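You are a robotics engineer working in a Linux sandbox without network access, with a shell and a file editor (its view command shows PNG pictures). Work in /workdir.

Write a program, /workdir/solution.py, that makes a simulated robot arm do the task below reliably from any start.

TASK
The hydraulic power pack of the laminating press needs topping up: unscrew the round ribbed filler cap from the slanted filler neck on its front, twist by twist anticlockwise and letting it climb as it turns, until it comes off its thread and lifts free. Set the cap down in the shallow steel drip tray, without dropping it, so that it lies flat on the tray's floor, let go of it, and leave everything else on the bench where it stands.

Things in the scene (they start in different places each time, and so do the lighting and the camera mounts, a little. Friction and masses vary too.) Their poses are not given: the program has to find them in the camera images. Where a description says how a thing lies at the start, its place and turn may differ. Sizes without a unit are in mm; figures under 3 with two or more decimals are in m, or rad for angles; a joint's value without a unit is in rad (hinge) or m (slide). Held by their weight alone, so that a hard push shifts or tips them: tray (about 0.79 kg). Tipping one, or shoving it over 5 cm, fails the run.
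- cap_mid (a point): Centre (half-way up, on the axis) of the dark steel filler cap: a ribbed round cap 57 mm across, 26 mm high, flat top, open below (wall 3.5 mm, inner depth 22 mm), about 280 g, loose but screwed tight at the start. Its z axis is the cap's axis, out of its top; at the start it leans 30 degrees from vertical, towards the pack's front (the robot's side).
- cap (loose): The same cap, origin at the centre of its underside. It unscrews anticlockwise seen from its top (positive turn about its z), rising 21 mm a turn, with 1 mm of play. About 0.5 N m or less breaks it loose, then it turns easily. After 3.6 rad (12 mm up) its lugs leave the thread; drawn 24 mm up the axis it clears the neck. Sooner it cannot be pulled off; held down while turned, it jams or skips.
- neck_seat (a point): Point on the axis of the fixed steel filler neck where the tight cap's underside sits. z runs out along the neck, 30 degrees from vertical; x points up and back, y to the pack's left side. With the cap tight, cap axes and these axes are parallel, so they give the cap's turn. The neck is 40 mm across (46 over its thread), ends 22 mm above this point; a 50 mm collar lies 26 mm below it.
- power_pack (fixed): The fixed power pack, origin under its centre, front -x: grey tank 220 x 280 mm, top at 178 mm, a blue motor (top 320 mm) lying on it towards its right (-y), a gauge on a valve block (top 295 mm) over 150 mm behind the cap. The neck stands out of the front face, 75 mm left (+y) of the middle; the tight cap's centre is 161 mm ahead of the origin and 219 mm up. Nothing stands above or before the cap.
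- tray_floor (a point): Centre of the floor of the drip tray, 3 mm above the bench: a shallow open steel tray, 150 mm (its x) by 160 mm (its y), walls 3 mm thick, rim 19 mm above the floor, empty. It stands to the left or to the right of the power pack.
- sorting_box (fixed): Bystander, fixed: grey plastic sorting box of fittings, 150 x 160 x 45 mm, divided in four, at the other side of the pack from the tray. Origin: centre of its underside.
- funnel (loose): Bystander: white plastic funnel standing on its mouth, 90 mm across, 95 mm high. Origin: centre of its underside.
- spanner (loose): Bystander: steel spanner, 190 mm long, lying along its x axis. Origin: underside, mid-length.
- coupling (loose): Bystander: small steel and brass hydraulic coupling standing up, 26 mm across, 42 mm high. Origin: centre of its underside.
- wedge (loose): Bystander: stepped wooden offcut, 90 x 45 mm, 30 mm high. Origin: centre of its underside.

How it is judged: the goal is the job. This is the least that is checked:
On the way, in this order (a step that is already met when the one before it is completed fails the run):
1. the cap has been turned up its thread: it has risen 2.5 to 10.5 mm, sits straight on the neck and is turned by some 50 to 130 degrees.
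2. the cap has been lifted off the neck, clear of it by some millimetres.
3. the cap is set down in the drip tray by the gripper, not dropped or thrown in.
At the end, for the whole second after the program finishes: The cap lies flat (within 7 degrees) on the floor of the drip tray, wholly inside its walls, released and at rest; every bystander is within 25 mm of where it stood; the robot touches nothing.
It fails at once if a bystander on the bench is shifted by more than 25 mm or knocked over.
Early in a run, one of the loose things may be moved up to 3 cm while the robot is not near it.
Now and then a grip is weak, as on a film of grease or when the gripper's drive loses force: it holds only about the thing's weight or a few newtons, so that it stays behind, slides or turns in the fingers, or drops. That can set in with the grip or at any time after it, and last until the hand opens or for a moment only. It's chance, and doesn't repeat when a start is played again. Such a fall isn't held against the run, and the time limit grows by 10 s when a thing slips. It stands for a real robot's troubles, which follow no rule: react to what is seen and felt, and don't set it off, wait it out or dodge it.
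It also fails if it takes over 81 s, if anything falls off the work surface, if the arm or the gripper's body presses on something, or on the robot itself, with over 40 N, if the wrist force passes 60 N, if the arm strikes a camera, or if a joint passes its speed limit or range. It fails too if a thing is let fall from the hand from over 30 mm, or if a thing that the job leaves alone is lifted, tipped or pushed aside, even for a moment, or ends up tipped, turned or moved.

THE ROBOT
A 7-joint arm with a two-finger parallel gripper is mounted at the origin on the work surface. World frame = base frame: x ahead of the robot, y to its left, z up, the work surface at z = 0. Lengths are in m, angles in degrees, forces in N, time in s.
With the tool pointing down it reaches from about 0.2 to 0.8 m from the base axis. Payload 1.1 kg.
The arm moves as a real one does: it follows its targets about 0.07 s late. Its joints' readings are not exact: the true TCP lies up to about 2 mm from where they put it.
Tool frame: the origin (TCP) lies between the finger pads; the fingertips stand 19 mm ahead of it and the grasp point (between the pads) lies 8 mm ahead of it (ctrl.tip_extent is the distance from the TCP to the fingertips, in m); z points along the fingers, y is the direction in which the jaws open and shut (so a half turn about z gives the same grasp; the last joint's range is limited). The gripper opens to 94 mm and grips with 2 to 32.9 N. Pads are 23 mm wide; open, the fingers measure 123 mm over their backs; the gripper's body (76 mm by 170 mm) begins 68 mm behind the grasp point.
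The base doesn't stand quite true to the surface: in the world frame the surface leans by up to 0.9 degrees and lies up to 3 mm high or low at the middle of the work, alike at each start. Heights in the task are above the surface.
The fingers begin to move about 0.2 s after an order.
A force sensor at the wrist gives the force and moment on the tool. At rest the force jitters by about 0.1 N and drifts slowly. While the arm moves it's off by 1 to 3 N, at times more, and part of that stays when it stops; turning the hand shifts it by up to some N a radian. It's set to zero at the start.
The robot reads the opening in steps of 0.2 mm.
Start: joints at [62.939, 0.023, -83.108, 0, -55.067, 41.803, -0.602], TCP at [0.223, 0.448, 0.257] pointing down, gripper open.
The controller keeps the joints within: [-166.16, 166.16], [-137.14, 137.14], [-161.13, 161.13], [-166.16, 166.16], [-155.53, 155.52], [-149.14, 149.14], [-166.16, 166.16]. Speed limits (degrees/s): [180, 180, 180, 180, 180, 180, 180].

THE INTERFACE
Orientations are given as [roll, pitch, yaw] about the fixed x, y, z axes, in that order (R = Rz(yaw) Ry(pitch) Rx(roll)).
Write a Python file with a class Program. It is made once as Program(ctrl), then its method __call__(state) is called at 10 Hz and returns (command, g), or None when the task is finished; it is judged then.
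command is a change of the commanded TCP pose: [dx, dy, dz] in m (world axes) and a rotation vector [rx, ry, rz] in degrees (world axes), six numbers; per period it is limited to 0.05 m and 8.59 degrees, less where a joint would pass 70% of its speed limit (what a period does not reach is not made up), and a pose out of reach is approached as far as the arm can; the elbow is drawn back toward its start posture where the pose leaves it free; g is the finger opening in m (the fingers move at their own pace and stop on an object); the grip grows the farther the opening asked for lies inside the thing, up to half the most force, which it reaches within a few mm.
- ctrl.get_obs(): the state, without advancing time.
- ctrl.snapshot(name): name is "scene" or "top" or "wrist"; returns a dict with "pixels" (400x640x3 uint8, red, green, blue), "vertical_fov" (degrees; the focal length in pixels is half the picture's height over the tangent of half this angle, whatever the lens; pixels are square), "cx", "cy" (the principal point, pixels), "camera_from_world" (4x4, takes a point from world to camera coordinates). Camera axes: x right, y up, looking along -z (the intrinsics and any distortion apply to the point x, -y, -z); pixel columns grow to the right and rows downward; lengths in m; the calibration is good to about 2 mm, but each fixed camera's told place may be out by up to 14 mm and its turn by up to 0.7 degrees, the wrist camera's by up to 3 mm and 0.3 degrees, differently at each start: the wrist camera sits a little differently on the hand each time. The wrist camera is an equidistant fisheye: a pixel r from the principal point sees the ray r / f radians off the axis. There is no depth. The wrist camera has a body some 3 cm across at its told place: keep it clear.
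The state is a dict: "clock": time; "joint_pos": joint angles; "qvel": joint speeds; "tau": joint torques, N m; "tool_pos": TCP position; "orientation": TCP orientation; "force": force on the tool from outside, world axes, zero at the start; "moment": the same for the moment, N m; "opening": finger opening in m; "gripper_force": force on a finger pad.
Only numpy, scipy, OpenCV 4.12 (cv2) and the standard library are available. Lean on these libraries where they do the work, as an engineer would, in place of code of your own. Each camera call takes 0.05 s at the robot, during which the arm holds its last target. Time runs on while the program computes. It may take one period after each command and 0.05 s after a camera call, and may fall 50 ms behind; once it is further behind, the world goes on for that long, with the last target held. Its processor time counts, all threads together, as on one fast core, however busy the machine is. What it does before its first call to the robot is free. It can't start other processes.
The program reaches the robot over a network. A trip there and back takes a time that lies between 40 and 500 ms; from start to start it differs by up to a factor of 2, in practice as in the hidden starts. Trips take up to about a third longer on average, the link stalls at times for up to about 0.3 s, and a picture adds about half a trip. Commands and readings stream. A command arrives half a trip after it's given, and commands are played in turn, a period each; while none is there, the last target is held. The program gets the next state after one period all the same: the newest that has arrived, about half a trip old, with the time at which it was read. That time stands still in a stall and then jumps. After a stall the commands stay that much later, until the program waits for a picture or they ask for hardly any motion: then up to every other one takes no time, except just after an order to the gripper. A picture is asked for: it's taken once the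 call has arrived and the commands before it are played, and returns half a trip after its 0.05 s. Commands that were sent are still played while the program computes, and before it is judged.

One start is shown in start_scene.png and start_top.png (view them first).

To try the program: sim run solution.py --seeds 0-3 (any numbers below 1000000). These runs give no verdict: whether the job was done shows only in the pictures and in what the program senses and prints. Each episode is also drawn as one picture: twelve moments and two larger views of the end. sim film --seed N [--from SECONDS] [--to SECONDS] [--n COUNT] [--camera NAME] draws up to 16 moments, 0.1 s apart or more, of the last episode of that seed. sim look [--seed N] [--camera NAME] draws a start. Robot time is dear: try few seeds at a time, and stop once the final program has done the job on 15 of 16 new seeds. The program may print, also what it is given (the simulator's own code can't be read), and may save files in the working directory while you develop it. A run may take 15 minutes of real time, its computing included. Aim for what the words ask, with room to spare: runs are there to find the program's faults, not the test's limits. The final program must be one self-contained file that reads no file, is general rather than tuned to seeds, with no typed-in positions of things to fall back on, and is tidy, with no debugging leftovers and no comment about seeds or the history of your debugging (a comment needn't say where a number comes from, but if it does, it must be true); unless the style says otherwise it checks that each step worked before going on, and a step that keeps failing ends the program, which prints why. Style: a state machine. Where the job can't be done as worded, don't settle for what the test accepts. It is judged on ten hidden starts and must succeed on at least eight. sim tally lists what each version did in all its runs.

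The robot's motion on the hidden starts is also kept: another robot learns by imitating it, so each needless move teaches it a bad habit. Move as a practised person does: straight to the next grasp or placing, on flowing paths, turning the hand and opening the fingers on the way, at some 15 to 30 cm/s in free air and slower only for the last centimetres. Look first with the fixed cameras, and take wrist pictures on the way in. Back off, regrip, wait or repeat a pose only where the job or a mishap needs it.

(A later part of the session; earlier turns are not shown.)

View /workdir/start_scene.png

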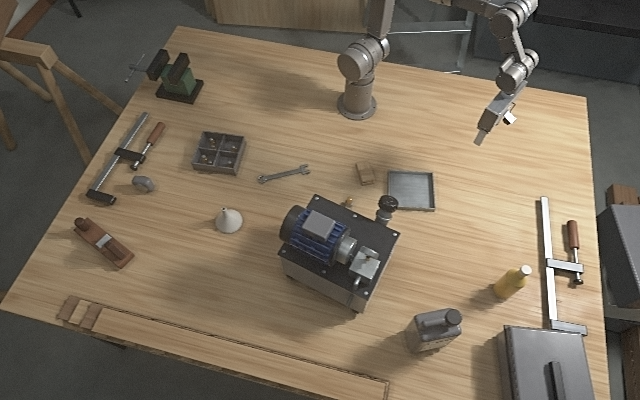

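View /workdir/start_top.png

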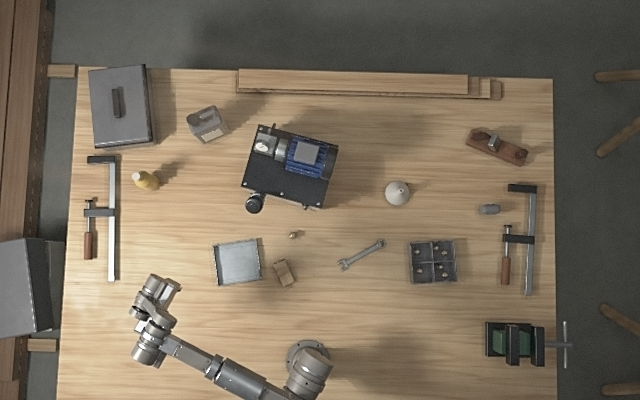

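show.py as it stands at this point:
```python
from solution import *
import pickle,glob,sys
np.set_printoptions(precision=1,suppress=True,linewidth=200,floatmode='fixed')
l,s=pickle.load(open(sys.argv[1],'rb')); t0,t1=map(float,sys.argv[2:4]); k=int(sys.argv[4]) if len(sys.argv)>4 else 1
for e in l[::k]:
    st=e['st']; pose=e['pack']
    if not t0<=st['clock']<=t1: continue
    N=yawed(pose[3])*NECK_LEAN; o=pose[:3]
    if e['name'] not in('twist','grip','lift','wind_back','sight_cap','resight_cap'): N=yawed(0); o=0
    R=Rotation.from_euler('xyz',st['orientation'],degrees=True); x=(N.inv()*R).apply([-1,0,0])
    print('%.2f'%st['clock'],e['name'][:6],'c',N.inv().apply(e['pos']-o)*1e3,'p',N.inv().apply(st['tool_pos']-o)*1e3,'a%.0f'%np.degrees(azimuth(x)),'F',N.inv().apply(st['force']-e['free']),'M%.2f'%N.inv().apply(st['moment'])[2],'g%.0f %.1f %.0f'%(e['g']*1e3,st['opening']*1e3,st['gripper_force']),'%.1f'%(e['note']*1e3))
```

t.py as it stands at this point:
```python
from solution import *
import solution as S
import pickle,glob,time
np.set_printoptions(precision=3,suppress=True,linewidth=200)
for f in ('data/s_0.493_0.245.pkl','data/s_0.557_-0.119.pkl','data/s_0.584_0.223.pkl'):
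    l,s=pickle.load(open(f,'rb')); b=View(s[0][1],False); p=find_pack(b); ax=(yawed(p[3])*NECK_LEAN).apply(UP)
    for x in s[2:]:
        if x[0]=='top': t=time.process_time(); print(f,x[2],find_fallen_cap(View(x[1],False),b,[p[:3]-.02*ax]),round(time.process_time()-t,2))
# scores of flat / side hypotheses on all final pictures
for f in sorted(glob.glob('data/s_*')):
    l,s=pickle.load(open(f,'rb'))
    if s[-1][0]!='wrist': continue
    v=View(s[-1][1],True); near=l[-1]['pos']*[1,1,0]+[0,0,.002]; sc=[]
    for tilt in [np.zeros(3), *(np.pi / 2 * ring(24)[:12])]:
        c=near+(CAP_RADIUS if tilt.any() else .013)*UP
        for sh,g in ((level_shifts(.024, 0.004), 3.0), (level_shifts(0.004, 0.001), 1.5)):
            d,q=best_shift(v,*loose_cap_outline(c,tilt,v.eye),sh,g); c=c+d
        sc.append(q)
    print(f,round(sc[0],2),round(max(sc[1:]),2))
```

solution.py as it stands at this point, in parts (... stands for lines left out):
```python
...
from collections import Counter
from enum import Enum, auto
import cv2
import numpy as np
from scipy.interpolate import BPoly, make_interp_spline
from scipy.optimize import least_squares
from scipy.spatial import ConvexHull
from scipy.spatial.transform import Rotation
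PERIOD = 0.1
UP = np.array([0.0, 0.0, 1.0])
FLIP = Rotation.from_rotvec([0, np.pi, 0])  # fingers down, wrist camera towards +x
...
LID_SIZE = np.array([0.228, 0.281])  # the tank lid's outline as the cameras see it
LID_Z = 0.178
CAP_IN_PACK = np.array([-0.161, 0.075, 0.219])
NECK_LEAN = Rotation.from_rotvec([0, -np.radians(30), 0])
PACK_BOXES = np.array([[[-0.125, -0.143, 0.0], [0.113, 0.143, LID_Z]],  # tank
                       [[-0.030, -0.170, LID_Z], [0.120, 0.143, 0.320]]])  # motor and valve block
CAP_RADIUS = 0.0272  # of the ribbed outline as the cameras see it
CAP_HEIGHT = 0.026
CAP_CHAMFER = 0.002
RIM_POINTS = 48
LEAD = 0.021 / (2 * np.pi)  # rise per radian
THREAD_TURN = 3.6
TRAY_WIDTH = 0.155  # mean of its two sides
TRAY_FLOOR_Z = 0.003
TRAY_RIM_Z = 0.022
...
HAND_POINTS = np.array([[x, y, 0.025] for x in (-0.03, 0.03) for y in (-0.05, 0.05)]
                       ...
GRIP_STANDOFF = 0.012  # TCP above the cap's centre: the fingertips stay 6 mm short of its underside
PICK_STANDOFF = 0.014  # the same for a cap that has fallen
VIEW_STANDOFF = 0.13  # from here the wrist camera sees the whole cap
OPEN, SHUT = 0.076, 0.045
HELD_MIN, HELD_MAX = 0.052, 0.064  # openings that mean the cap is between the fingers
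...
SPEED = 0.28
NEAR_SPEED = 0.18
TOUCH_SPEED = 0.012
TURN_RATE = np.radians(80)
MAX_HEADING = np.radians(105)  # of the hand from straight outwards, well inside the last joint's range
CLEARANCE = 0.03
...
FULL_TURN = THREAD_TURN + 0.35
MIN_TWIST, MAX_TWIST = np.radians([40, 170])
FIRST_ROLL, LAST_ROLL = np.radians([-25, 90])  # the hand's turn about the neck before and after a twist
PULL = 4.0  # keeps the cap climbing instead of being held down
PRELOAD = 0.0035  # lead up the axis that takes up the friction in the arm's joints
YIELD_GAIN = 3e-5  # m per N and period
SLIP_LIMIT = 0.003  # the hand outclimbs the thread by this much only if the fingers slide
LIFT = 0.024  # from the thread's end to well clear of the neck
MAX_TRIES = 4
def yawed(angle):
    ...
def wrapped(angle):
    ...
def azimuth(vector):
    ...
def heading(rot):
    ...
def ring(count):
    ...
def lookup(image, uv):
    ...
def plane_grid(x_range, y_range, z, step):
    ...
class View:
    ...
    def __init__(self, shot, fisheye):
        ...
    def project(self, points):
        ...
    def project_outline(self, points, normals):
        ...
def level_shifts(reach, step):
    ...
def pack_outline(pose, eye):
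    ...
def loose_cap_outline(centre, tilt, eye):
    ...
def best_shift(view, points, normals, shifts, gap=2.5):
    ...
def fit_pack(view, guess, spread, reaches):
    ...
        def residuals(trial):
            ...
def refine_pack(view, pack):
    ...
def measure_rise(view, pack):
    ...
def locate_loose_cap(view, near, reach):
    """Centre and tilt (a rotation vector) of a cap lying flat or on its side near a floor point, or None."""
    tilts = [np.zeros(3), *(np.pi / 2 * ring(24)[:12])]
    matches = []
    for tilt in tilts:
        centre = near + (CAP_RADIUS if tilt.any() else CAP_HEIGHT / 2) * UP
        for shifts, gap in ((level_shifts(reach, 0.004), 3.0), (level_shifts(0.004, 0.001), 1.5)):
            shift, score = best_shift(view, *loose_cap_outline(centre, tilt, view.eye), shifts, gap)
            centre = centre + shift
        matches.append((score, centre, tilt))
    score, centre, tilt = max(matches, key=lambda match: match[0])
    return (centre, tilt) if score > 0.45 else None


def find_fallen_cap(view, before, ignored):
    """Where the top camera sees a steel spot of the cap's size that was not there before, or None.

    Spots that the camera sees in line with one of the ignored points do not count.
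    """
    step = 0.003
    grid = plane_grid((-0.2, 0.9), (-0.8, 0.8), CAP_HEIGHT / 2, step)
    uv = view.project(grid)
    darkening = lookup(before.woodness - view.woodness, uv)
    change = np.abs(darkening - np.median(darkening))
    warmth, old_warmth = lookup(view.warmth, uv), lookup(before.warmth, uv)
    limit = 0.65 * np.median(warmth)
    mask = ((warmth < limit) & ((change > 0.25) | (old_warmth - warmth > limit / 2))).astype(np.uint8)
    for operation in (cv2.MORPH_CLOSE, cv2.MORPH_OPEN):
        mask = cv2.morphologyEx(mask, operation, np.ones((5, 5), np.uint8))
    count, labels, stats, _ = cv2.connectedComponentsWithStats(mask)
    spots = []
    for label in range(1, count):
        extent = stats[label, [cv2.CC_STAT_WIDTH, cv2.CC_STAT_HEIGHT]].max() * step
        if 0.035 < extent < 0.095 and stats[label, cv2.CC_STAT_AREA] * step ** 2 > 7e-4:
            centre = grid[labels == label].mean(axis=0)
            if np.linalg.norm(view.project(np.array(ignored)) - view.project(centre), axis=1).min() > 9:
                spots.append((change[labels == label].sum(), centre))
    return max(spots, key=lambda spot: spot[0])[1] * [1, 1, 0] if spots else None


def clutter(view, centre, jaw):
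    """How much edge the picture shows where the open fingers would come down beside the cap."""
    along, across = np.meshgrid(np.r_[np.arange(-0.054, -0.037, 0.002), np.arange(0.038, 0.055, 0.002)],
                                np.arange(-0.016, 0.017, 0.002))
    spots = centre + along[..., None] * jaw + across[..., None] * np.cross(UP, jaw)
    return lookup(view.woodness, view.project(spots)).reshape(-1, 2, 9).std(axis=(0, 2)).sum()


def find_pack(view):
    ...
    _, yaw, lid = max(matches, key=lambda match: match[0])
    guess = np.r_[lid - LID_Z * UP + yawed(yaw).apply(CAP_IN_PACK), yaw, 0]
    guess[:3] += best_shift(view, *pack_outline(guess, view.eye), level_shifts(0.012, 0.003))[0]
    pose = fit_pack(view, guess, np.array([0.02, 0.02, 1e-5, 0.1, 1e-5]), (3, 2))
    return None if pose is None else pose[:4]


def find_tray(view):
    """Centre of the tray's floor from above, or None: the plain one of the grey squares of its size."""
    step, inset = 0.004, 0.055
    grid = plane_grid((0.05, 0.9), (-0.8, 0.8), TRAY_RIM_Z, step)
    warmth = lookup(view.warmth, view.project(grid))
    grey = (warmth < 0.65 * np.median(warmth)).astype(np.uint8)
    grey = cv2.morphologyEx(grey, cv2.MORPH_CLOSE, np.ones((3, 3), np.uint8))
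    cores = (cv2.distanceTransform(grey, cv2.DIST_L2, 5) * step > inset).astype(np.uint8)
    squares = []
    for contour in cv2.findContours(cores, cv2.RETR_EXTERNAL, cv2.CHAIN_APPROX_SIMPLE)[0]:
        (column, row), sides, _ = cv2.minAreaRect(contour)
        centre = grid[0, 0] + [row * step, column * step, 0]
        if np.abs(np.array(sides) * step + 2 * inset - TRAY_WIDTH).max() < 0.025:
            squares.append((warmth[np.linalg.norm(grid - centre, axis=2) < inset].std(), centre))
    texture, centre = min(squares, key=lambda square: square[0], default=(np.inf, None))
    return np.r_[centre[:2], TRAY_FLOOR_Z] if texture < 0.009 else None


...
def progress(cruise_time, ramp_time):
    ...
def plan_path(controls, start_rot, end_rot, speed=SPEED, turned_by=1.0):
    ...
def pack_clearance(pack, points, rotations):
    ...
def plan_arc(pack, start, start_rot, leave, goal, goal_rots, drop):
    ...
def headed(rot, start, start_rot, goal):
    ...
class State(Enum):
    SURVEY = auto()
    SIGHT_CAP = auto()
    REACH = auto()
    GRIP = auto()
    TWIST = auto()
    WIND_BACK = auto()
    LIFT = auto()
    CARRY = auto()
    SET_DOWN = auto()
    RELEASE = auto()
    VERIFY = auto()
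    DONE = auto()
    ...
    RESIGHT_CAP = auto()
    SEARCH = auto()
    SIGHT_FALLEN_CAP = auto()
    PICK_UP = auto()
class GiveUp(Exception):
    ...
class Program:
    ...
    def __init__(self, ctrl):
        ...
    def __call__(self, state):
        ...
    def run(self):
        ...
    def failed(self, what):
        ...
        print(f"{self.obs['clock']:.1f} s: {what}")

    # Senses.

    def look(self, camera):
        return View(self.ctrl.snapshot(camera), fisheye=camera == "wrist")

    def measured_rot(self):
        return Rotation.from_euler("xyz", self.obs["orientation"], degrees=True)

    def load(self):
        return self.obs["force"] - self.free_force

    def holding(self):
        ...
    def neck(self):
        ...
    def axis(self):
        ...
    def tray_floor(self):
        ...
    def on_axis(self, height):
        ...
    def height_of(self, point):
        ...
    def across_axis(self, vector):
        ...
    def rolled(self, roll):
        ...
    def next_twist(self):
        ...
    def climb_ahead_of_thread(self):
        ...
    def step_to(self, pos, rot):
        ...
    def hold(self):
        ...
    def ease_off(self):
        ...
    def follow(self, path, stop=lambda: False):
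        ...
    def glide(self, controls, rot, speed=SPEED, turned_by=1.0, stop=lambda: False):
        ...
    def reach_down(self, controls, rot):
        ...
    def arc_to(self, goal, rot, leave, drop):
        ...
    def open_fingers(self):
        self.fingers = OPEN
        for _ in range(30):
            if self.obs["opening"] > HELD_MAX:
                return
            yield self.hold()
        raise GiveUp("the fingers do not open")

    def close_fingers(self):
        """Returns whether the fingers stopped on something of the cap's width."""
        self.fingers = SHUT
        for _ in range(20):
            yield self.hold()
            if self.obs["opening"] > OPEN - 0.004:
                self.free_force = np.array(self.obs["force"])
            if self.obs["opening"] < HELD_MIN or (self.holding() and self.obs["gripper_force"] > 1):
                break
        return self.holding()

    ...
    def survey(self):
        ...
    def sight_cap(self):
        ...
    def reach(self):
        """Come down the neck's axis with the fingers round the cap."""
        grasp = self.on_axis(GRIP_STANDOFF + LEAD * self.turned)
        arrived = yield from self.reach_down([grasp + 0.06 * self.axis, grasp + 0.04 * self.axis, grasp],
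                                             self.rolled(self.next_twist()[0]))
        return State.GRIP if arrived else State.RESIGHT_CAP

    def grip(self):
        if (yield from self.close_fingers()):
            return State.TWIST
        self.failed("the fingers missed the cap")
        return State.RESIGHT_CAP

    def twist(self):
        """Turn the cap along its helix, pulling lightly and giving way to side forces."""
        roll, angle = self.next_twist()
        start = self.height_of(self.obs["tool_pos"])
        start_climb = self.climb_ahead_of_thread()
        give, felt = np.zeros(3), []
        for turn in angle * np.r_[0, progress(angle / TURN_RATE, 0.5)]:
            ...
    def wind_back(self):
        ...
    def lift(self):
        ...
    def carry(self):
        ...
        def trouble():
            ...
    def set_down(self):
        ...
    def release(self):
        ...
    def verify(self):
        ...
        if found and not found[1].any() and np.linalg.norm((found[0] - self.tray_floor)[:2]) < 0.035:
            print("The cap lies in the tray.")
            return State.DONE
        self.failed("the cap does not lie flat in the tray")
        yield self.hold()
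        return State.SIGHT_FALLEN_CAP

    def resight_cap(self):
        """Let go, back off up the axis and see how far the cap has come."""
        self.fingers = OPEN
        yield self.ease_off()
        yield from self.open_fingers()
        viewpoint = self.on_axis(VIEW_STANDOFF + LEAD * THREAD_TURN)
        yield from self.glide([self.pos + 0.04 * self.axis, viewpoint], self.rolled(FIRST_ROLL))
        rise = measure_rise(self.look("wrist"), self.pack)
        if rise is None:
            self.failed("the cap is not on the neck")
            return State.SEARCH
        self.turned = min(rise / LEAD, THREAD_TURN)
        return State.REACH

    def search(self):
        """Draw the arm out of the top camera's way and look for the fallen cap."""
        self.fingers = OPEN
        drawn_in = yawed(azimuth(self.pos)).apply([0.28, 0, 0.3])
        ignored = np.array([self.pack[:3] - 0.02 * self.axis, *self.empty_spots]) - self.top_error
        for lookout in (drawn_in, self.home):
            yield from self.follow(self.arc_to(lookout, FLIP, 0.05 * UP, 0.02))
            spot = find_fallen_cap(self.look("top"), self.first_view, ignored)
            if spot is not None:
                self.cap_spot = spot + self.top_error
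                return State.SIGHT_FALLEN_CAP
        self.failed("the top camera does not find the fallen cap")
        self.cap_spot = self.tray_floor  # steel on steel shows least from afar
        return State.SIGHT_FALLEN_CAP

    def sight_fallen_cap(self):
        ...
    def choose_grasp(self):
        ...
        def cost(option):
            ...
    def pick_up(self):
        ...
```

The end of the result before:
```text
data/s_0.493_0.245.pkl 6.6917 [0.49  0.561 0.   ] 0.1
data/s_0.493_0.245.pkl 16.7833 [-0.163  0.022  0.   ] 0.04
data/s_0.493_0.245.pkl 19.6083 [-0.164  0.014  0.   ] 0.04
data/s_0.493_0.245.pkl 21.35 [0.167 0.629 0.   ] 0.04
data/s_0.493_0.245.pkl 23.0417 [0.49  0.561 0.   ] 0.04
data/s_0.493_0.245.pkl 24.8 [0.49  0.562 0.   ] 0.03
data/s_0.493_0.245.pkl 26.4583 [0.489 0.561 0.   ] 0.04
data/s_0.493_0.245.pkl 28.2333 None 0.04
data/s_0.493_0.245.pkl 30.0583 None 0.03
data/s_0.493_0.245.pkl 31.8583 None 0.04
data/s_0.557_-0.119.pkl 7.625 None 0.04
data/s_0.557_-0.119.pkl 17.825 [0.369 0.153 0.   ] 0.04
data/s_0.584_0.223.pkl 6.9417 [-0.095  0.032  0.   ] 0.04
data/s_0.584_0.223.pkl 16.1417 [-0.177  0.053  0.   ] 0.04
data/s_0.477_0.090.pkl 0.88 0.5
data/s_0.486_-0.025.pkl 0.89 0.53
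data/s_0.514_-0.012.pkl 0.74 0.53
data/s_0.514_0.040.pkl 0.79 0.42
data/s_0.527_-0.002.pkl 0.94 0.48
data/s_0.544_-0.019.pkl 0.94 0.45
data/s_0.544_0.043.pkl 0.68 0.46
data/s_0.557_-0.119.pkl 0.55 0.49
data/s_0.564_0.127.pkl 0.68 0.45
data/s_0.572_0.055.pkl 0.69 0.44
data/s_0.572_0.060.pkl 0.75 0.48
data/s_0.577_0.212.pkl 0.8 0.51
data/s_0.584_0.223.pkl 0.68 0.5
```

```bash
cd /workdir; cat > t.py <<'E'
from solution import *
import pickle
r=[]
for f,k in (('data/s_0.493_0.245.pkl',3),('data/s_0.493_0.245.pkl',6),('data/s_0.584_0.223.pkl',3)):
    l,s=pickle.load(open(f,'rb')); b=View(s[0][1],False); v=View(s[k][1],False)
    d=np.clip(128+(b.woodness-v.woodness)*200,0,255).astype(np.uint8); w=np.clip(128+(b.warmth-v.warmth)*1000,0,255).astype(np.uint8)
    r.append(cv2.resize(np.hstack([s[0][1]['pixels'][180:,100:340,::-1],s[k][1]['pixels'][180:,100:340,::-1],np.dstack([d]*3)[180:,100:340],np.dstack([w]*3)[180:,100:340]]),None,fx=2,fy=2))
cv2.imwrite('m.png',np.vstack(r))
E
python3 t.py
```

View /workdir/m.png

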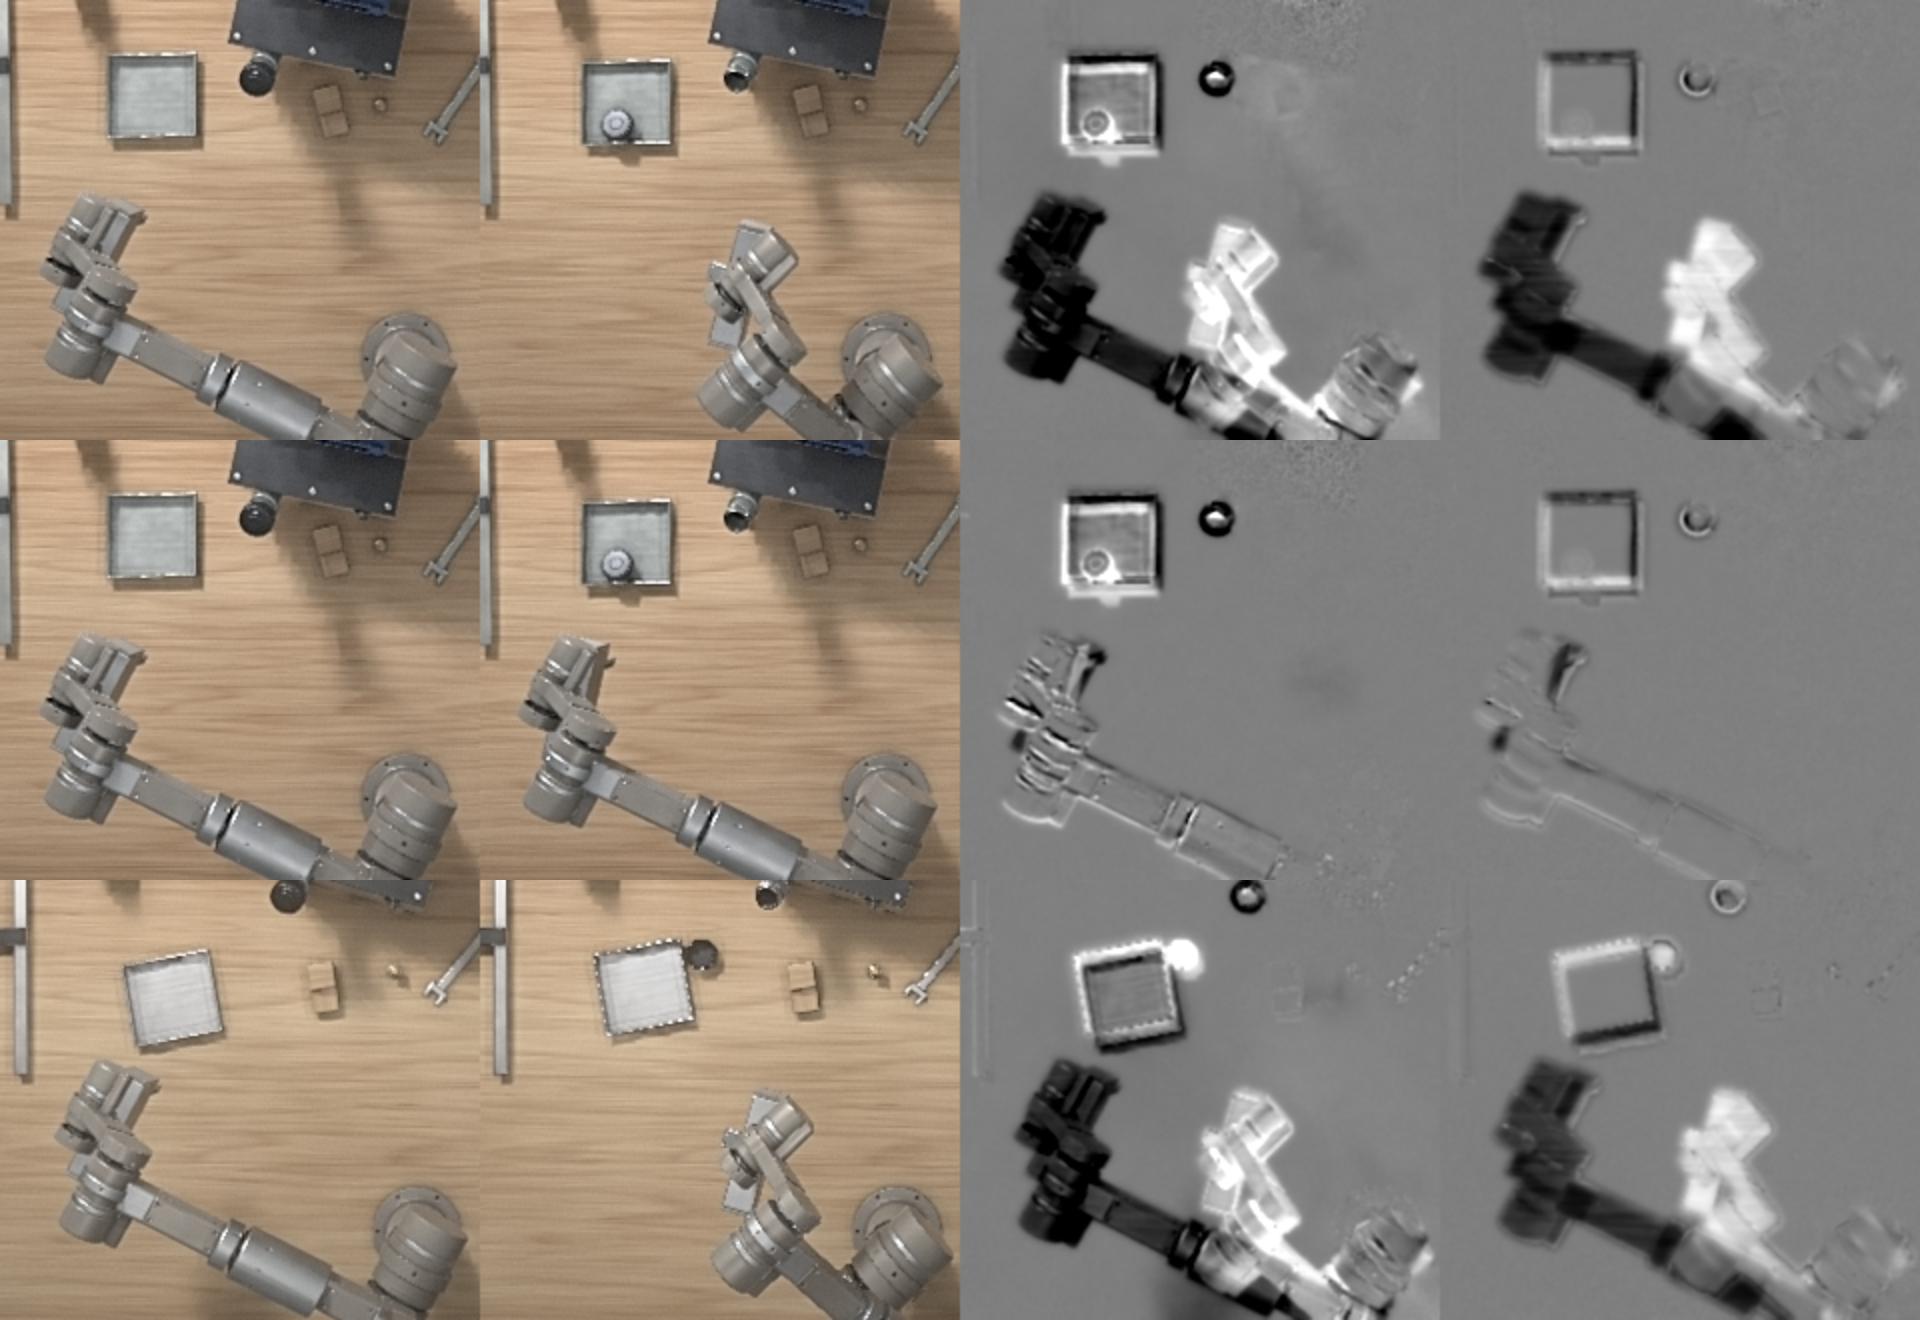

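```bash
cd /workdir; cp ed.py edit.py; cat >> edit.py <<'E'
between("def find_fallen_cap","def clutter",'''def find_fallen_cap(view, before, ignored):
    """Where the top camera sees a steel spot of the cap's size that was not there before, or None.

    ignored lists balls (centre, radius); what lies behind them does not count.
    """
    step = 0.003
    grid = plane_grid((0.0, 0.85), (-0.8, 0.8), CAP_HEIGHT / 2, step)
    uv = view.project(grid)
    darkening, warmth = lookup(before.woodness - view.woodness, uv), lookup(view.warmth, uv)
    new_steel = np.clip((darkening - np.median(darkening)) / 0.6, 0, 1) * (warmth < 0.8 * np.median(warmth))
    radius = np.hypot(*np.mgrid[-16:17, -16:17]) * step
    disc, surround = radius < CAP_RADIUS, (radius > 0.036) & (radius < 0.048)
    score = cv2.filter2D(new_steel, -1, disc / disc.sum() - surround / surround.sum())
    for centre, size in ignored:
        pixels = view.focal * size / np.linalg.norm(centre - view.eye)
        score[np.linalg.norm(uv - view.project(centre), axis=2) < pixels] = 0
    best = np.unravel_index(score.argmax(), score.shape)
    return grid[best] * [1, 1, 0] if score[best] > 0.25 else None


''')
rep('''        ignored = np.array([self.pack[:3] - 0.02 * self.axis, *self.empty_spots]) - self.top_error
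''','''        ignored = [(spot - self.top_error, 0.035) for spot in (self.pack[:3], *self.empty_spots)]
''')
rep('''            spot = find_fallen_cap(self.look("top"), self.first_view, ignored)
''','''            arm = [(share * lookout + 0.2 * UP, 0.13) for share in np.linspace(0, 1, 6)]
            spot = find_fallen_cap(self.look("top"), self.first_view, ignored + arm)
''')
rep("matches.append((score, centre, tilt))","matches.append((score if tilt.any() else score + 0.1, centre, tilt))  # flat is the likelier")
rep('''        yield self.hold()
        tray = find_tray(self.look("top"))
        if tray is not None and np.linalg.norm(tray - self.tray) < 0.05:
            self.tray = tray
''','''        yield self.hold()
        self.follow_tray()
''')
rep('''    def measured_rot(self):''','''    def follow_tray(self):
        """Take the tray's place anew, unless the arm hides it: it may have been moved."""
        tray = find_tray(self.look("top"))
        if tray is not None and np.linalg.norm(tray - self.tray) < 0.06:
            self.tray = tray

    def measured_rot(self):''')
rep('''    def grip(self):
''','''    def grip(self):
        """Close the fingers on the cap; before the last twist, check on the tray meanwhile."""
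        if self.turned + self.next_twist()[1] > THREAD_TURN:
            self.fingers = SHUT
            yield self.hold()
            self.free_force = np.array(self.obs["force"])
            self.follow_tray()
''')
open('solution.py','w').write(s)
E
python3 edit.py; cat > t.py <<'E'
from solution import *
import solution as S
import pickle,glob,time
np.set_printoptions(precision=3,suppress=True,linewidth=200)
for f in ('data/s_0.493_0.245.pkl','data/s_0.557_-0.119.pkl','data/s_0.584_0.223.pkl'):
    l,s=pickle.load(open(f,'rb')); b=View(s[0][1],False); p=find_pack(b)
    for x in s[3:]:
        pos=[e['pos'] for e in l if e['st']['clock']<x[2]-.15][-1]
        if x[0]=='top': t=time.process_time(); print(f,x[2],pos,find_fallen_cap(View(x[1],False),b,[(p[:3],.035)]+[(share * pos + 0.2 * UP, 0.13) for share in np.linspace(0, 1, 6)]),round(time.process_time()-t,2))
for f in sorted(glob.glob('data/s_*')):
    l,s=pickle.load(open(f,'rb')); a,b=[find_tray(View(x[1],False)) for x in s if x[0]=='top'][:2]
    print(f,None if b is None else (b-a)*1e3)
E
python3 t.py
```

```text
data/s_0.493_0.245.pkl 16.7833 [0.194 0.202 0.303] [0.408 0.481 0.   ] 0.12
data/s_0.493_0.245.pkl 19.6083 [0.089 0.266 0.303] [0.408 0.481 0.   ] 0.1
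data/s_0.493_0.245.pkl 21.35 [0.223 0.447 0.257] [0.408 0.481 0.   ] 0.11
data/s_0.493_0.245.pkl 23.0417 [0.125 0.251 0.303] [0.408 0.481 0.   ] 0.1
data/s_0.493_0.245.pkl 24.8 [0.222 0.447 0.26 ] [0.408 0.481 0.   ] 0.11
data/s_0.493_0.245.pkl 26.4583 [0.125 0.251 0.303] [0.408 0.481 0.   ] 0.1
data/s_0.493_0.245.pkl 28.2333 [0.222 0.447 0.26 ] [0.408 0.481 0.   ] 0.11
data/s_0.493_0.245.pkl 30.0583 [0.125 0.251 0.303] [0.408 0.481 0.   ] 0.11
data/s_0.493_0.245.pkl 31.8583 [0.223 0.447 0.257] [0.408 0.481 0.   ] 0.11
data/s_0.557_-0.119.pkl 17.825 [0.224 0.168 0.303] [0.369 0.154 0.   ] 0.11
data/s_0.584_0.223.pkl 16.1417 [0.2   0.198 0.303] [0.483 0.379 0.   ] 0.12
data/s_0.477_0.090.pkl [20. -6.  0.]
data/s_0.486_-0.025.pkl [23.975 -1.76   0.   ]
data/s_0.493_0.245.pkl [-12.  10.   0.]
data/s_0.514_-0.012.pkl [-6. 24.  0.]
data/s_0.514_0.040.pkl [18.235  6.941  0.   ]
data/s_0.527_-0.002.pkl [15.015  2.923  0.   ]
data/s_0.544_-0.019.pkl [14.86   9.946  0.   ]
data/s_0.544_0.043.pkl [-13.234  -7.191   0.   ]
data/s_0.557_-0.119.pkl [20.118 -5.529  0.   ]
data/s_0.564_0.127.pkl [  7.295 -20.944   0.   ]
data/s_0.572_0.055.pkl [ 18. -10.   0.]
data/s_0.572_0.060.pkl [ -6.256 -26.592   0.   ]
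data/s_0.577_0.212.pkl [-25.527  11.142   0.   ]
data/s_0.584_0.223.pkl [19.835 14.212  0.   ]
```

```bash
cd /workdir; cp ed.py edit.py; cat >> edit.py <<'E'
rep('''def find_tray(view):
    """Centre of the tray's floor from above, or None: the plain one of the grey squares of its size."""''','''def find_tray(view, x_range=(0.05, 0.9), y_range=(-0.8, 0.8)):
    """Centre of the tray's floor, or None: the plain one of the grey squares of its size."""''')
rep("plane_grid((0.05, 0.9), (-0.8, 0.8), TRAY_RIM_Z, step)","plane_grid(x_range, y_range, TRAY_RIM_Z, step)")
rep("grey = (warmth < 0.65 * np.median(warmth))","grey = (warmth < 0.65 * np.percentile(warmth, 70))")
between("    def follow_tray","    def measured_rot",'''    def follow_tray(self):
        """Take the tray's place anew, as it may have been moved. The wrist camera helps if the arm hides it."""
        for camera, error in (("top", self.top_error), ("wrist", 0)):
            tray = find_tray(self.look(camera), *(self.tray[:2, None] + [-0.2, 0.2]))
            if tray is not None and np.linalg.norm(tray + error - self.tray_floor) < 0.06:
                self.tray = np.r_[(tray + error - self.top_error)[:2], TRAY_FLOOR_Z]
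                return

''')
open('solution.py','w').write(s)
E
python3 edit.py
cat > inj2.txt <<'E'
def HOOK_OUT(s,r):
    if s.pack is None: return r
    mode={0:'none',1:'twist1',2:'lift',3:'twist2'}[0 if s.pack[1]>.18 else (1 if s.tray[1]<0 else 2)]
    done=any(e['name'] in('search','resight_cap') for e in s.log)
    if not done and ((mode=='twist1' and s.name=='twist') or (mode=='lift' and s.name in('lift','carry'))):
        if not hasattr(s,'k'): s.k=1; print('inject',mode)
        if s.name=='carry' and sum(e['name']=='carry' for e in s.log)>2: return r
        return r[0],0.0595
    return r
E
cat solution.py wrap.txt inj2.txt > devdrop.py; sim run devdrop.py --seeds 20-23 | grep -v drawn; python3 plot.py 4
cat > trays.py <<'E'
from solution import *
import pickle,glob,os,sys
np.set_printoptions(precision=0,suppress=True,linewidth=200)
for f in sorted(glob.glob('data/s_*'),key=os.path.getmtime)[-int(sys.argv[1]):]:
    l,s=pickle.load(open(f,'rb')); a=find_tray(View(s[0][1],False))
    o=[(x[0],round(x[2],1),find_tray(View(x[1],x[0]=='wrist'),*(a[:2,None]+[-.2,.2]))) for x in s[1:]]
    print(f,[(n,t,None if b is None else (b-a)[:2]*1e3) for n,t,b in o])
E
python3 trays.py 18
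```

View /workdir/m.png

View /workdir/m2.png

```text
seed 20: ran (28.67 s, 0.14 s of it while the program computed)
  peaks (forces smoothed over 0.04 s; joint_speed as a share of its limit): {'wrist_N': 13.9, 'joint_speed': 0.4}
  printed:
    inject twist1
    12.8 s: the cap stayed on the neck
    The cap lies in the tray.
    data/s_0.432_-0.024.pkl tray [ 0.451 -0.543  0.003] err [ 0.003  0.019 -0.001]
seed 21: ran (32.49 s, 0.29 s of it while the program computed)
  peaks (forces smoothed over 0.04 s; joint_speed as a share of its limit): {'wrist_N': 14.0, 'joint_speed': 0.37}
  printed:
    inject twist1
    12.6 s: the cap stayed behind
    The cap lies in the tray.
    data/s_0.493_-0.021.pkl tray [ 0.55  -0.505  0.003] err [-0.016 -0.015  0.   ]
seed 22: ran (64.61 s, 0.9 s of it while the program computed)
  peaks (forces smoothed over 0.04 s; joint_speed as a share of its limit): {'wrist_N': 46.67, 'joint_speed': 0.47}
  printed:
    inject lift
    14.0 s: the cap fell
    21.1 s: the fingers missed the cap
    26.1 s: the hand met something on its way to the cap
    31.1 s: the fingers missed the cap
    35.9 s: the hand met something on its way to the cap
    41.0 s: the fingers missed the cap
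    46.5 s: the cap fell
    51.2 s: the wrist camera does not find the fallen cap
    55.5 s: the wrist camera does not find the fallen cap
    60.7 s: the hand met something on its way to the cap
    Stopped in PICK_UP: the hand met something on its way to the cap (4 times)
    data/s_0.537_-0.079.pkl tray [0.394 0.384 0.003] err [ 0.002  0.005 -0.003]
seed 23: ran (18.65 s, 0.29 s of it while the program computed)
  peaks (forces smoothed over 0.04 s; joint_speed as a share of its limit): {'wrist_N': 17.08, 'joint_speed': 0.36}
  printed:
    The cap lies in the tray.
    data/s_0.573_0.220.pkl tray [0.441 0.273 0.003] err [-0.004  0.013  0.001]
4 run
data/s_0.573_0.220.pkl release at [0.4376 0.2866 0.0349] capz 0.22 j7 -46.0 78.0 setdown s 0.8
data/s_0.432_-0.024.pkl release at [ 0.4541 -0.5238  0.0242] capz 0.2182 j7 -115.0 59.0 setdown s 1.5
data/s_0.493_-0.021.pkl release at [ 0.5348 -0.5202  0.0262] capz 0.2192 j7 -105.0 50.0 setdown s 1.3
data/s_0.572_0.055.pkl [('wrist', 2.8, None), ('top', 7.2, array([ 18., -10.])), ('wrist', 17.1, None)]
data/s_0.544_-0.019.pkl [('wrist', 3.2, array([ 1., 15.])), ('top', 7.5, array([14., 11.])), ('wrist', 17.8, None)]
data/s_0.577_0.212.pkl [('wrist', 2.6, array([8., 3.])), ('top', 6.8, array([-25.,  11.])), ('wrist', 18.2, None)]
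data/s_0.477_0.090.pkl [('wrist', 2.7, array([22., 16.])), ('top', 6.9, array([20., -6.])), ('wrist', 18.4, None)]
data/s_0.527_-0.002.pkl [('wrist', 3.4, None), ('top', 7.7, array([16.,  3.])), ('wrist', 19.3, None)]
data/s_0.514_0.040.pkl [('wrist', 3.0, array([7., 6.])), ('top', 7.3, array([18.,  7.])), ('wrist', 18.2, None)]
data/s_0.486_-0.025.pkl [('wrist', 3.1, array([25., 14.])), ('top', 7.5, array([25., -3.])), ('wrist', 19.0, None)]
data/s_0.564_0.127.pkl [('wrist', 2.7, None), ('top', 6.9, array([  7., -21.])), ('wrist', 17.7, None)]
data/s_0.544_0.043.pkl [('wrist', 2.8, array([-172., -182.])), ('top', 7.1, array([-13.,  -8.])), ('wrist', 11.7, None), ('top', 16.0, array([-13.,  -8.])), ('wrist', 26.1, None), ('wrist', 27.1, None), ('wrist', 32.9, None), ('wrist', 34.0, None), ('wrist', 39.9, None)]
data/s_0.514_-0.012.pkl [('wrist', 3.1, None), ('top', 7.9, array([-6., 26.])), ('wrist', 19.2, None)]
data/s_0.572_0.060.pkl [('wrist', 2.8, None), ('top', 7.3, array([ -6., -28.])), ('wrist', 17.1, None)]
data/s_0.557_-0.119.pkl [('wrist', 3.4, array([ 22., -15.])), ('top', 7.6, array([20., -6.])), ('top', 17.8, array([22.,  4.])), ('wrist', 19.4, None), ('wrist', 27.1, None)]
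data/s_0.584_0.223.pkl [('wrist', 2.5, None), ('top', 6.9, array([19., 14.])), ('top', 16.1, array([20., 14.])), ('wrist', 18.3, array([21.,  5.])), ('wrist', 24.9, None)]
data/s_0.493_0.245.pkl [('wrist', 2.3, None), ('top', 6.7, array([-14.,   6.])), ('top', 16.8, array([-14.,   8.])), ('wrist', 18.4, None), ('top', 19.6, array([-14.,   8.])), ('top', 21.4, array([-14.,   8.])), ('top', 23.0, array([-14.,   8.])), ('top', 24.8, array([-14.,   8.])), ('top', 26.5, array([-14.,   8.])), ('top', 28.2, array([-14.,   8.])), ('top', 30.1, array([-14.,   8.])), ('top', 31.9, array([-14.,   8.]))]
data/s_0.573_0.220.pkl [('wrist', 2.5, None), ('top', 6.9, None), ('wrist', 7.0, array([  7., -12.])), ('top', 9.7, None), ('wrist', 9.9, None), ('wrist', 17.3, None)]
data/s_0.432_-0.024.pkl [('wrist', 3.0, array([4., 5.])), ('top', 7.5, array([ -0., -23.])), ('top', 10.0, array([ -0., -23.])), ('wrist', 15.7, array([4., 5.])), ('top', 17.4, array([ -1., -22.])), ('wrist', 27.3, None)]
data/s_0.493_-0.021.pkl [('wrist', 2.9, array([  2., -38.])), ('top', 7.1, array([ 16., -22.])), ('top', 9.6, array([ 16., -22.])), ('wrist', 15.8, array([  2., -37.])), ('top', 20.0, array([ 16., -22.])), ('top', 22.2, array([ 16., -22.])), ('wrist', 31.1, None)]
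data/s_0.537_-0.079.pkl [('wrist', 3.3, None), ('top', 7.8, array([ 18., -13.])), ('top', 10.3, array([ 18., -13.])), ('top', 15.6, array([ 18., -14.])), ('wrist', 18.4, None), ('wrist', 24.0, array([18., -9.])), ('wrist', 28.3, None), ('wrist', 33.9, array([ 17., -16.])), ('wrist', 38.1, None), ('wrist', 43.9, array([ 15., -21.])), ('top', 49.1, array([  7., -33.])), ('wrist', 51.7, None), ('top', 53.2, array([  8., -33.])), ('wrist', 55.7, array([  7., -32.])), ('top', 57.5, array([  8., -33.])), ('wrist', 60.1, None), ('wrist', 62.5, array([  5., -34.]))]
```

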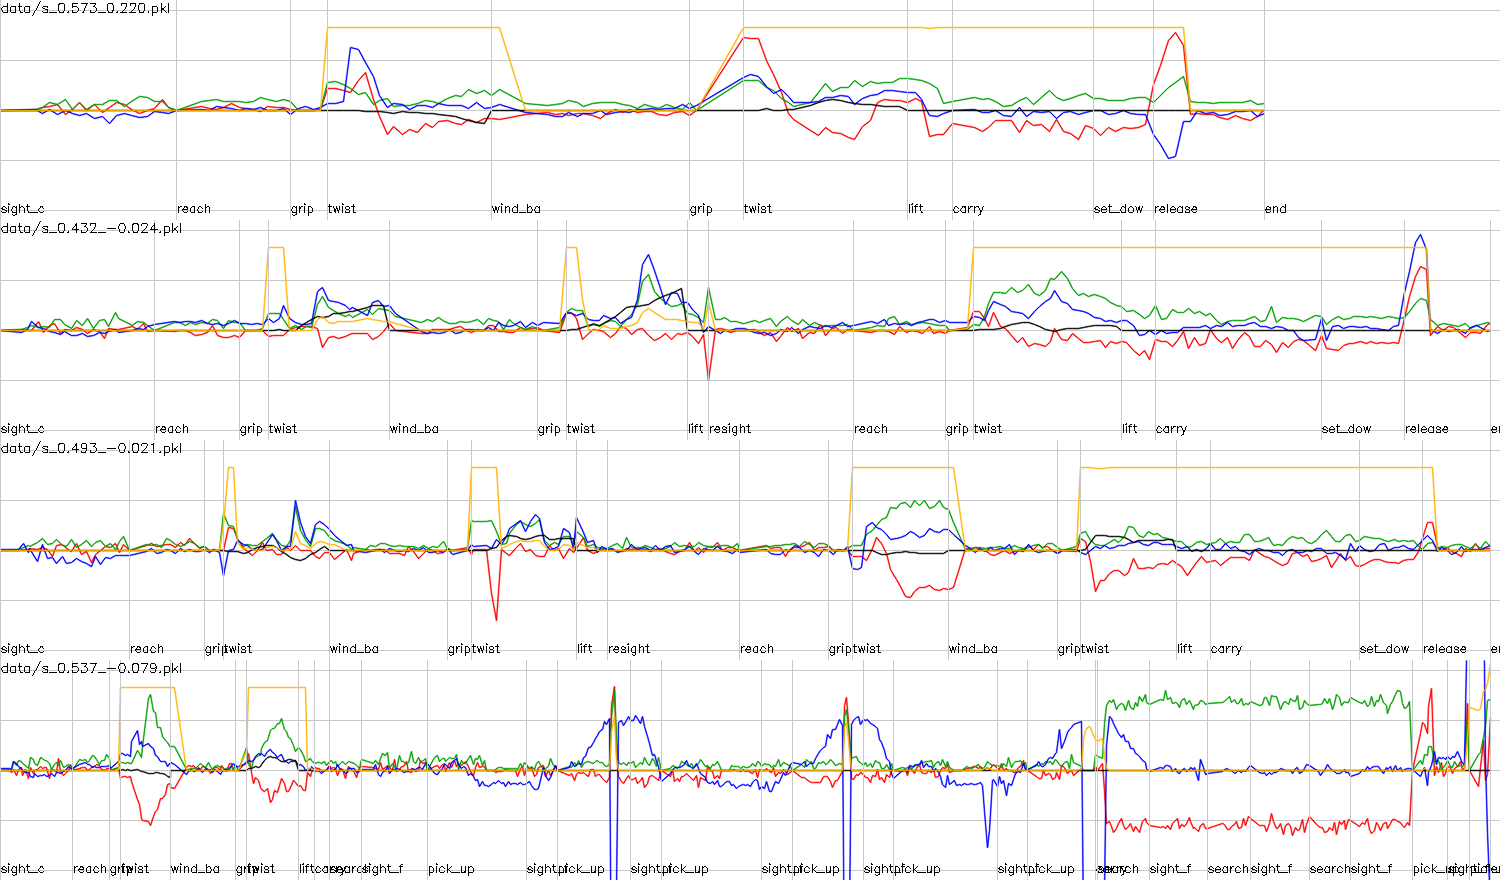

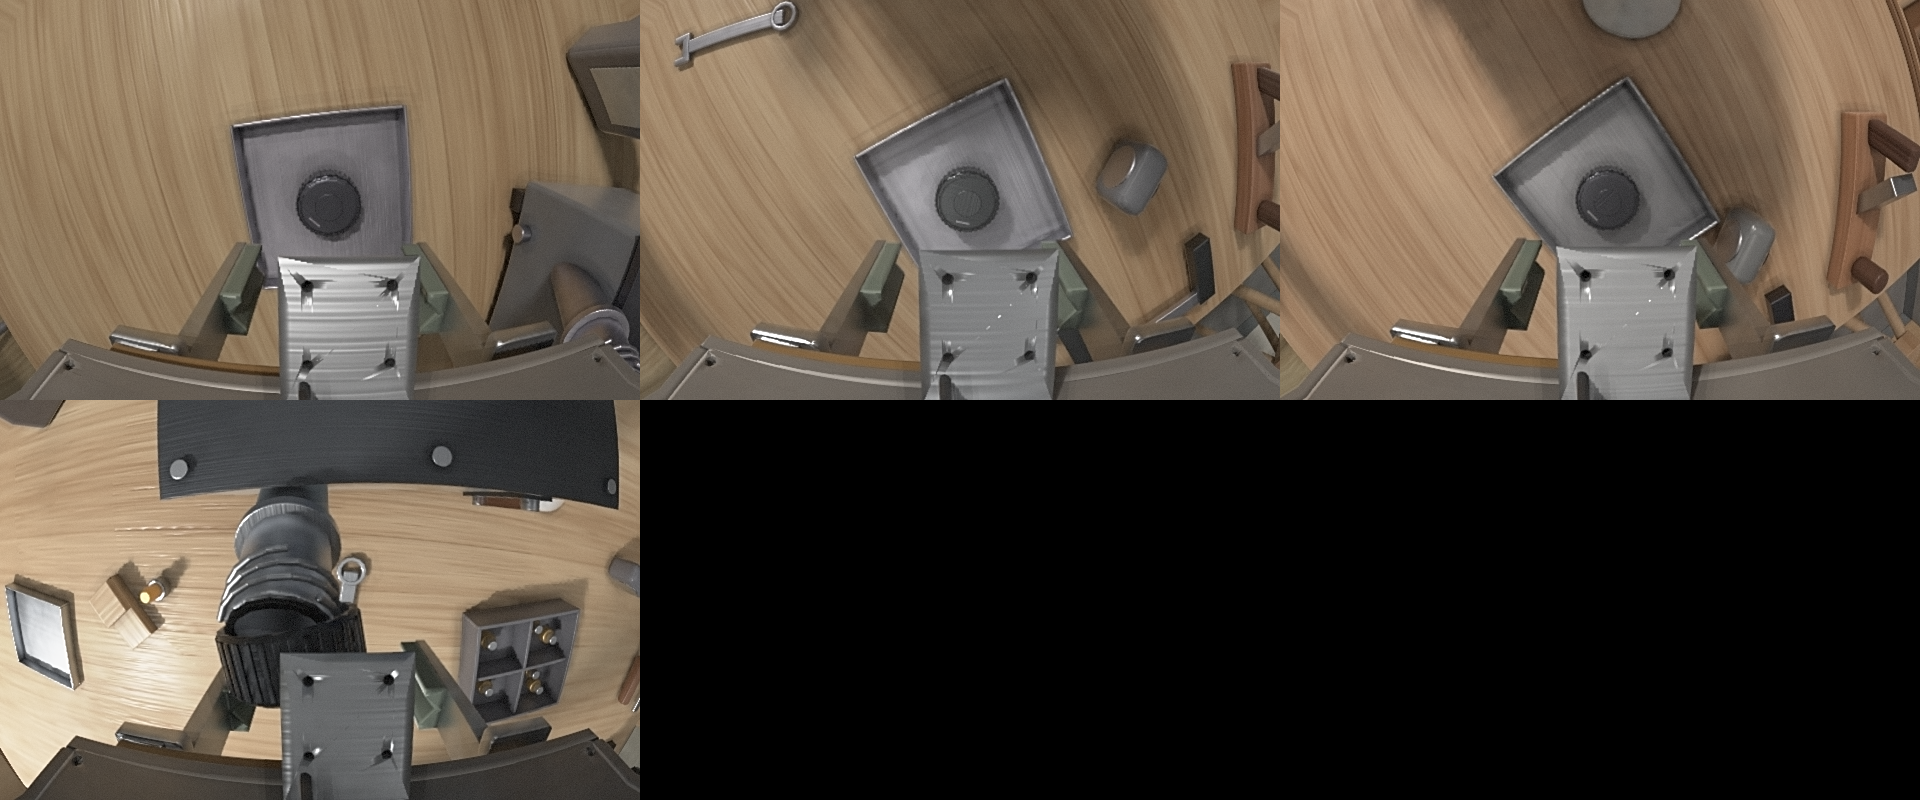

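```bash
cd /workdir; python3 show.py data/s_0.537_-0.079.pkl 12.2 14.2; cat > t.py <<'E'
from solution import *
import pickle
l,s=pickle.load(open('data/s_0.537_-0.079.pkl','rb'))
im=[x[1]['pixels'][:,:,::-1] for x in s[4:7]+s[11:14]]
im[0]=cv2.resize(im[0][150:250,240:400],(640,400),interpolation=cv2.INTER_CUBIC)
cv2.imwrite('m.png',np.vstack([np.hstack(im[:3]),np.hstack(im[3:])]))
E
python3 t.py; sim film --seed 22 --from 12.6 --to 14.4 --n 12 --camera wrist
```

View /workdir/m.png

```text
12.25 twist c [ 0.8 -2.6 31.1] p [ 0.1  0.2 27.0] a63 F [ 1.1 -6.5 -4.3] M-0.02 g45 57.8 16 1.0
12.33 twist c [ 0.9 -2.8 31.4] p [ 0.0  0.1 27.3] a68 F [ 1.6 -6.0 -3.5] M-0.03 g45 57.8 16 1.0
12.45 twist c [ 0.9 -2.9 31.6] p [ 0.0 -0.0 27.7] a75 F [ 1.6 -4.7 -2.0] M-0.03 g45 57.8 16 1.0
12.54 twist c [ 0.9 -3.0 31.7] p [-0.1 -0.1 28.0] a81 F [ 1.2 -3.4 -2.4] M-0.04 g45 57.8 16 1.0
12.64 lift c [ 1.0 -3.1 32.7] p [-0.1 -0.2 28.3] a85 F [ 2.9 -3.4 -3.3] M-0.02 g45 57.8 16 0.0
12.74 lift c [ 1.1 -3.2 34.7] p [-0.1 -0.2 28.4] a88 F [ 2.3 -3.3 -3.1] M-0.02 g45 57.8 16 0.0
12.86 lift c [ 1.1 -3.3 37.7] p [-0.1 -0.4 28.7] a89 F [ 1.7 -2.2 -4.2] M-0.01 g45 57.8 16 0.0
12.95 lift c [ 1.2 -3.3 41.7] p [-0.0 -0.3 29.8] a89 F [ 0.7 -1.5 -4.1] M0.00 g45 57.8 16 0.0
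13.06 lift c [ 1.1 -3.3 46.7] p [-0.2 -0.6 33.4] a88 F [-1.9 -0.5 -0.5] M-0.00 g45 59.2 0 0.0
13.15 lift c [ 1.0 -3.3 51.7] p [ 0.5 -1.5 37.7] a88 F [-2.1 -0.7 -1.3] M-0.00 g45 59.4 0 0.0
13.23 lift c [ 1.0 -3.4 56.7] p [ 1.3 -2.3 41.9] a88 F [-1.5 -1.1 -0.5] M-0.01 g45 59.4 0 0.0
13.34 carry c [507.8 -84.8 268.7] p [514.8 -83.9 258.3] a94 F [-1.4 -0.3 -0.2] M0.00 g45 59.4 0 0.0
13.46 carry c [502.0 -82.0 277.8] p [511.9 -84.4 263.7] a94 F [-1.2 -0.9 -0.3] M0.01 g45 59.4 0 0.0
13.55 carry c [493.7 -71.6 288.7] p [509.6 -84.6 267.4] a94 F [-1.1 -1.1 -0.4] M-0.01 g45 59.4 0 0.0
13.64 carry c [485.1 -53.4 297.2] p [507.1 -83.4 271.0] a94 F [-0.4 -1.0 -0.7] M-0.01 g45 59.4 0 0.0
13.76 carry c [477.2 -31.1 302.1] p [499.4 -81.1 281.1] a93 F [-1.2  0.2 -1.2] M-0.04 g45 59.4 0 0.0
13.85 carry c [470.3  -7.6 304.3] p [492.0 -71.9 291.5] a93 F [-0.6  0.7 -0.2] M-0.03 g45 59.4 0 0.0
13.96 search c [470.1  -7.6 307.6] p [483.1 -51.8 300.8] a93 F [-0.8 -1.7  0.5] M-0.03 g76 49.5 0 0.0
14.05 search c [467.4  -7.5 316.8] p [476.1 -31.0 305.1] a92 F [-0.9 -1.8 -0.1] M-0.01 g76 45.7 0 0.0
14.15 search c [457.4  -7.4 327.9] p [470.5 -11.1 307.5] a93 F [-1.2  0.8 -0.1] M0.06 g76 45.1 0 0.0
picture: /workdir/pics/part_1_22.png
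```

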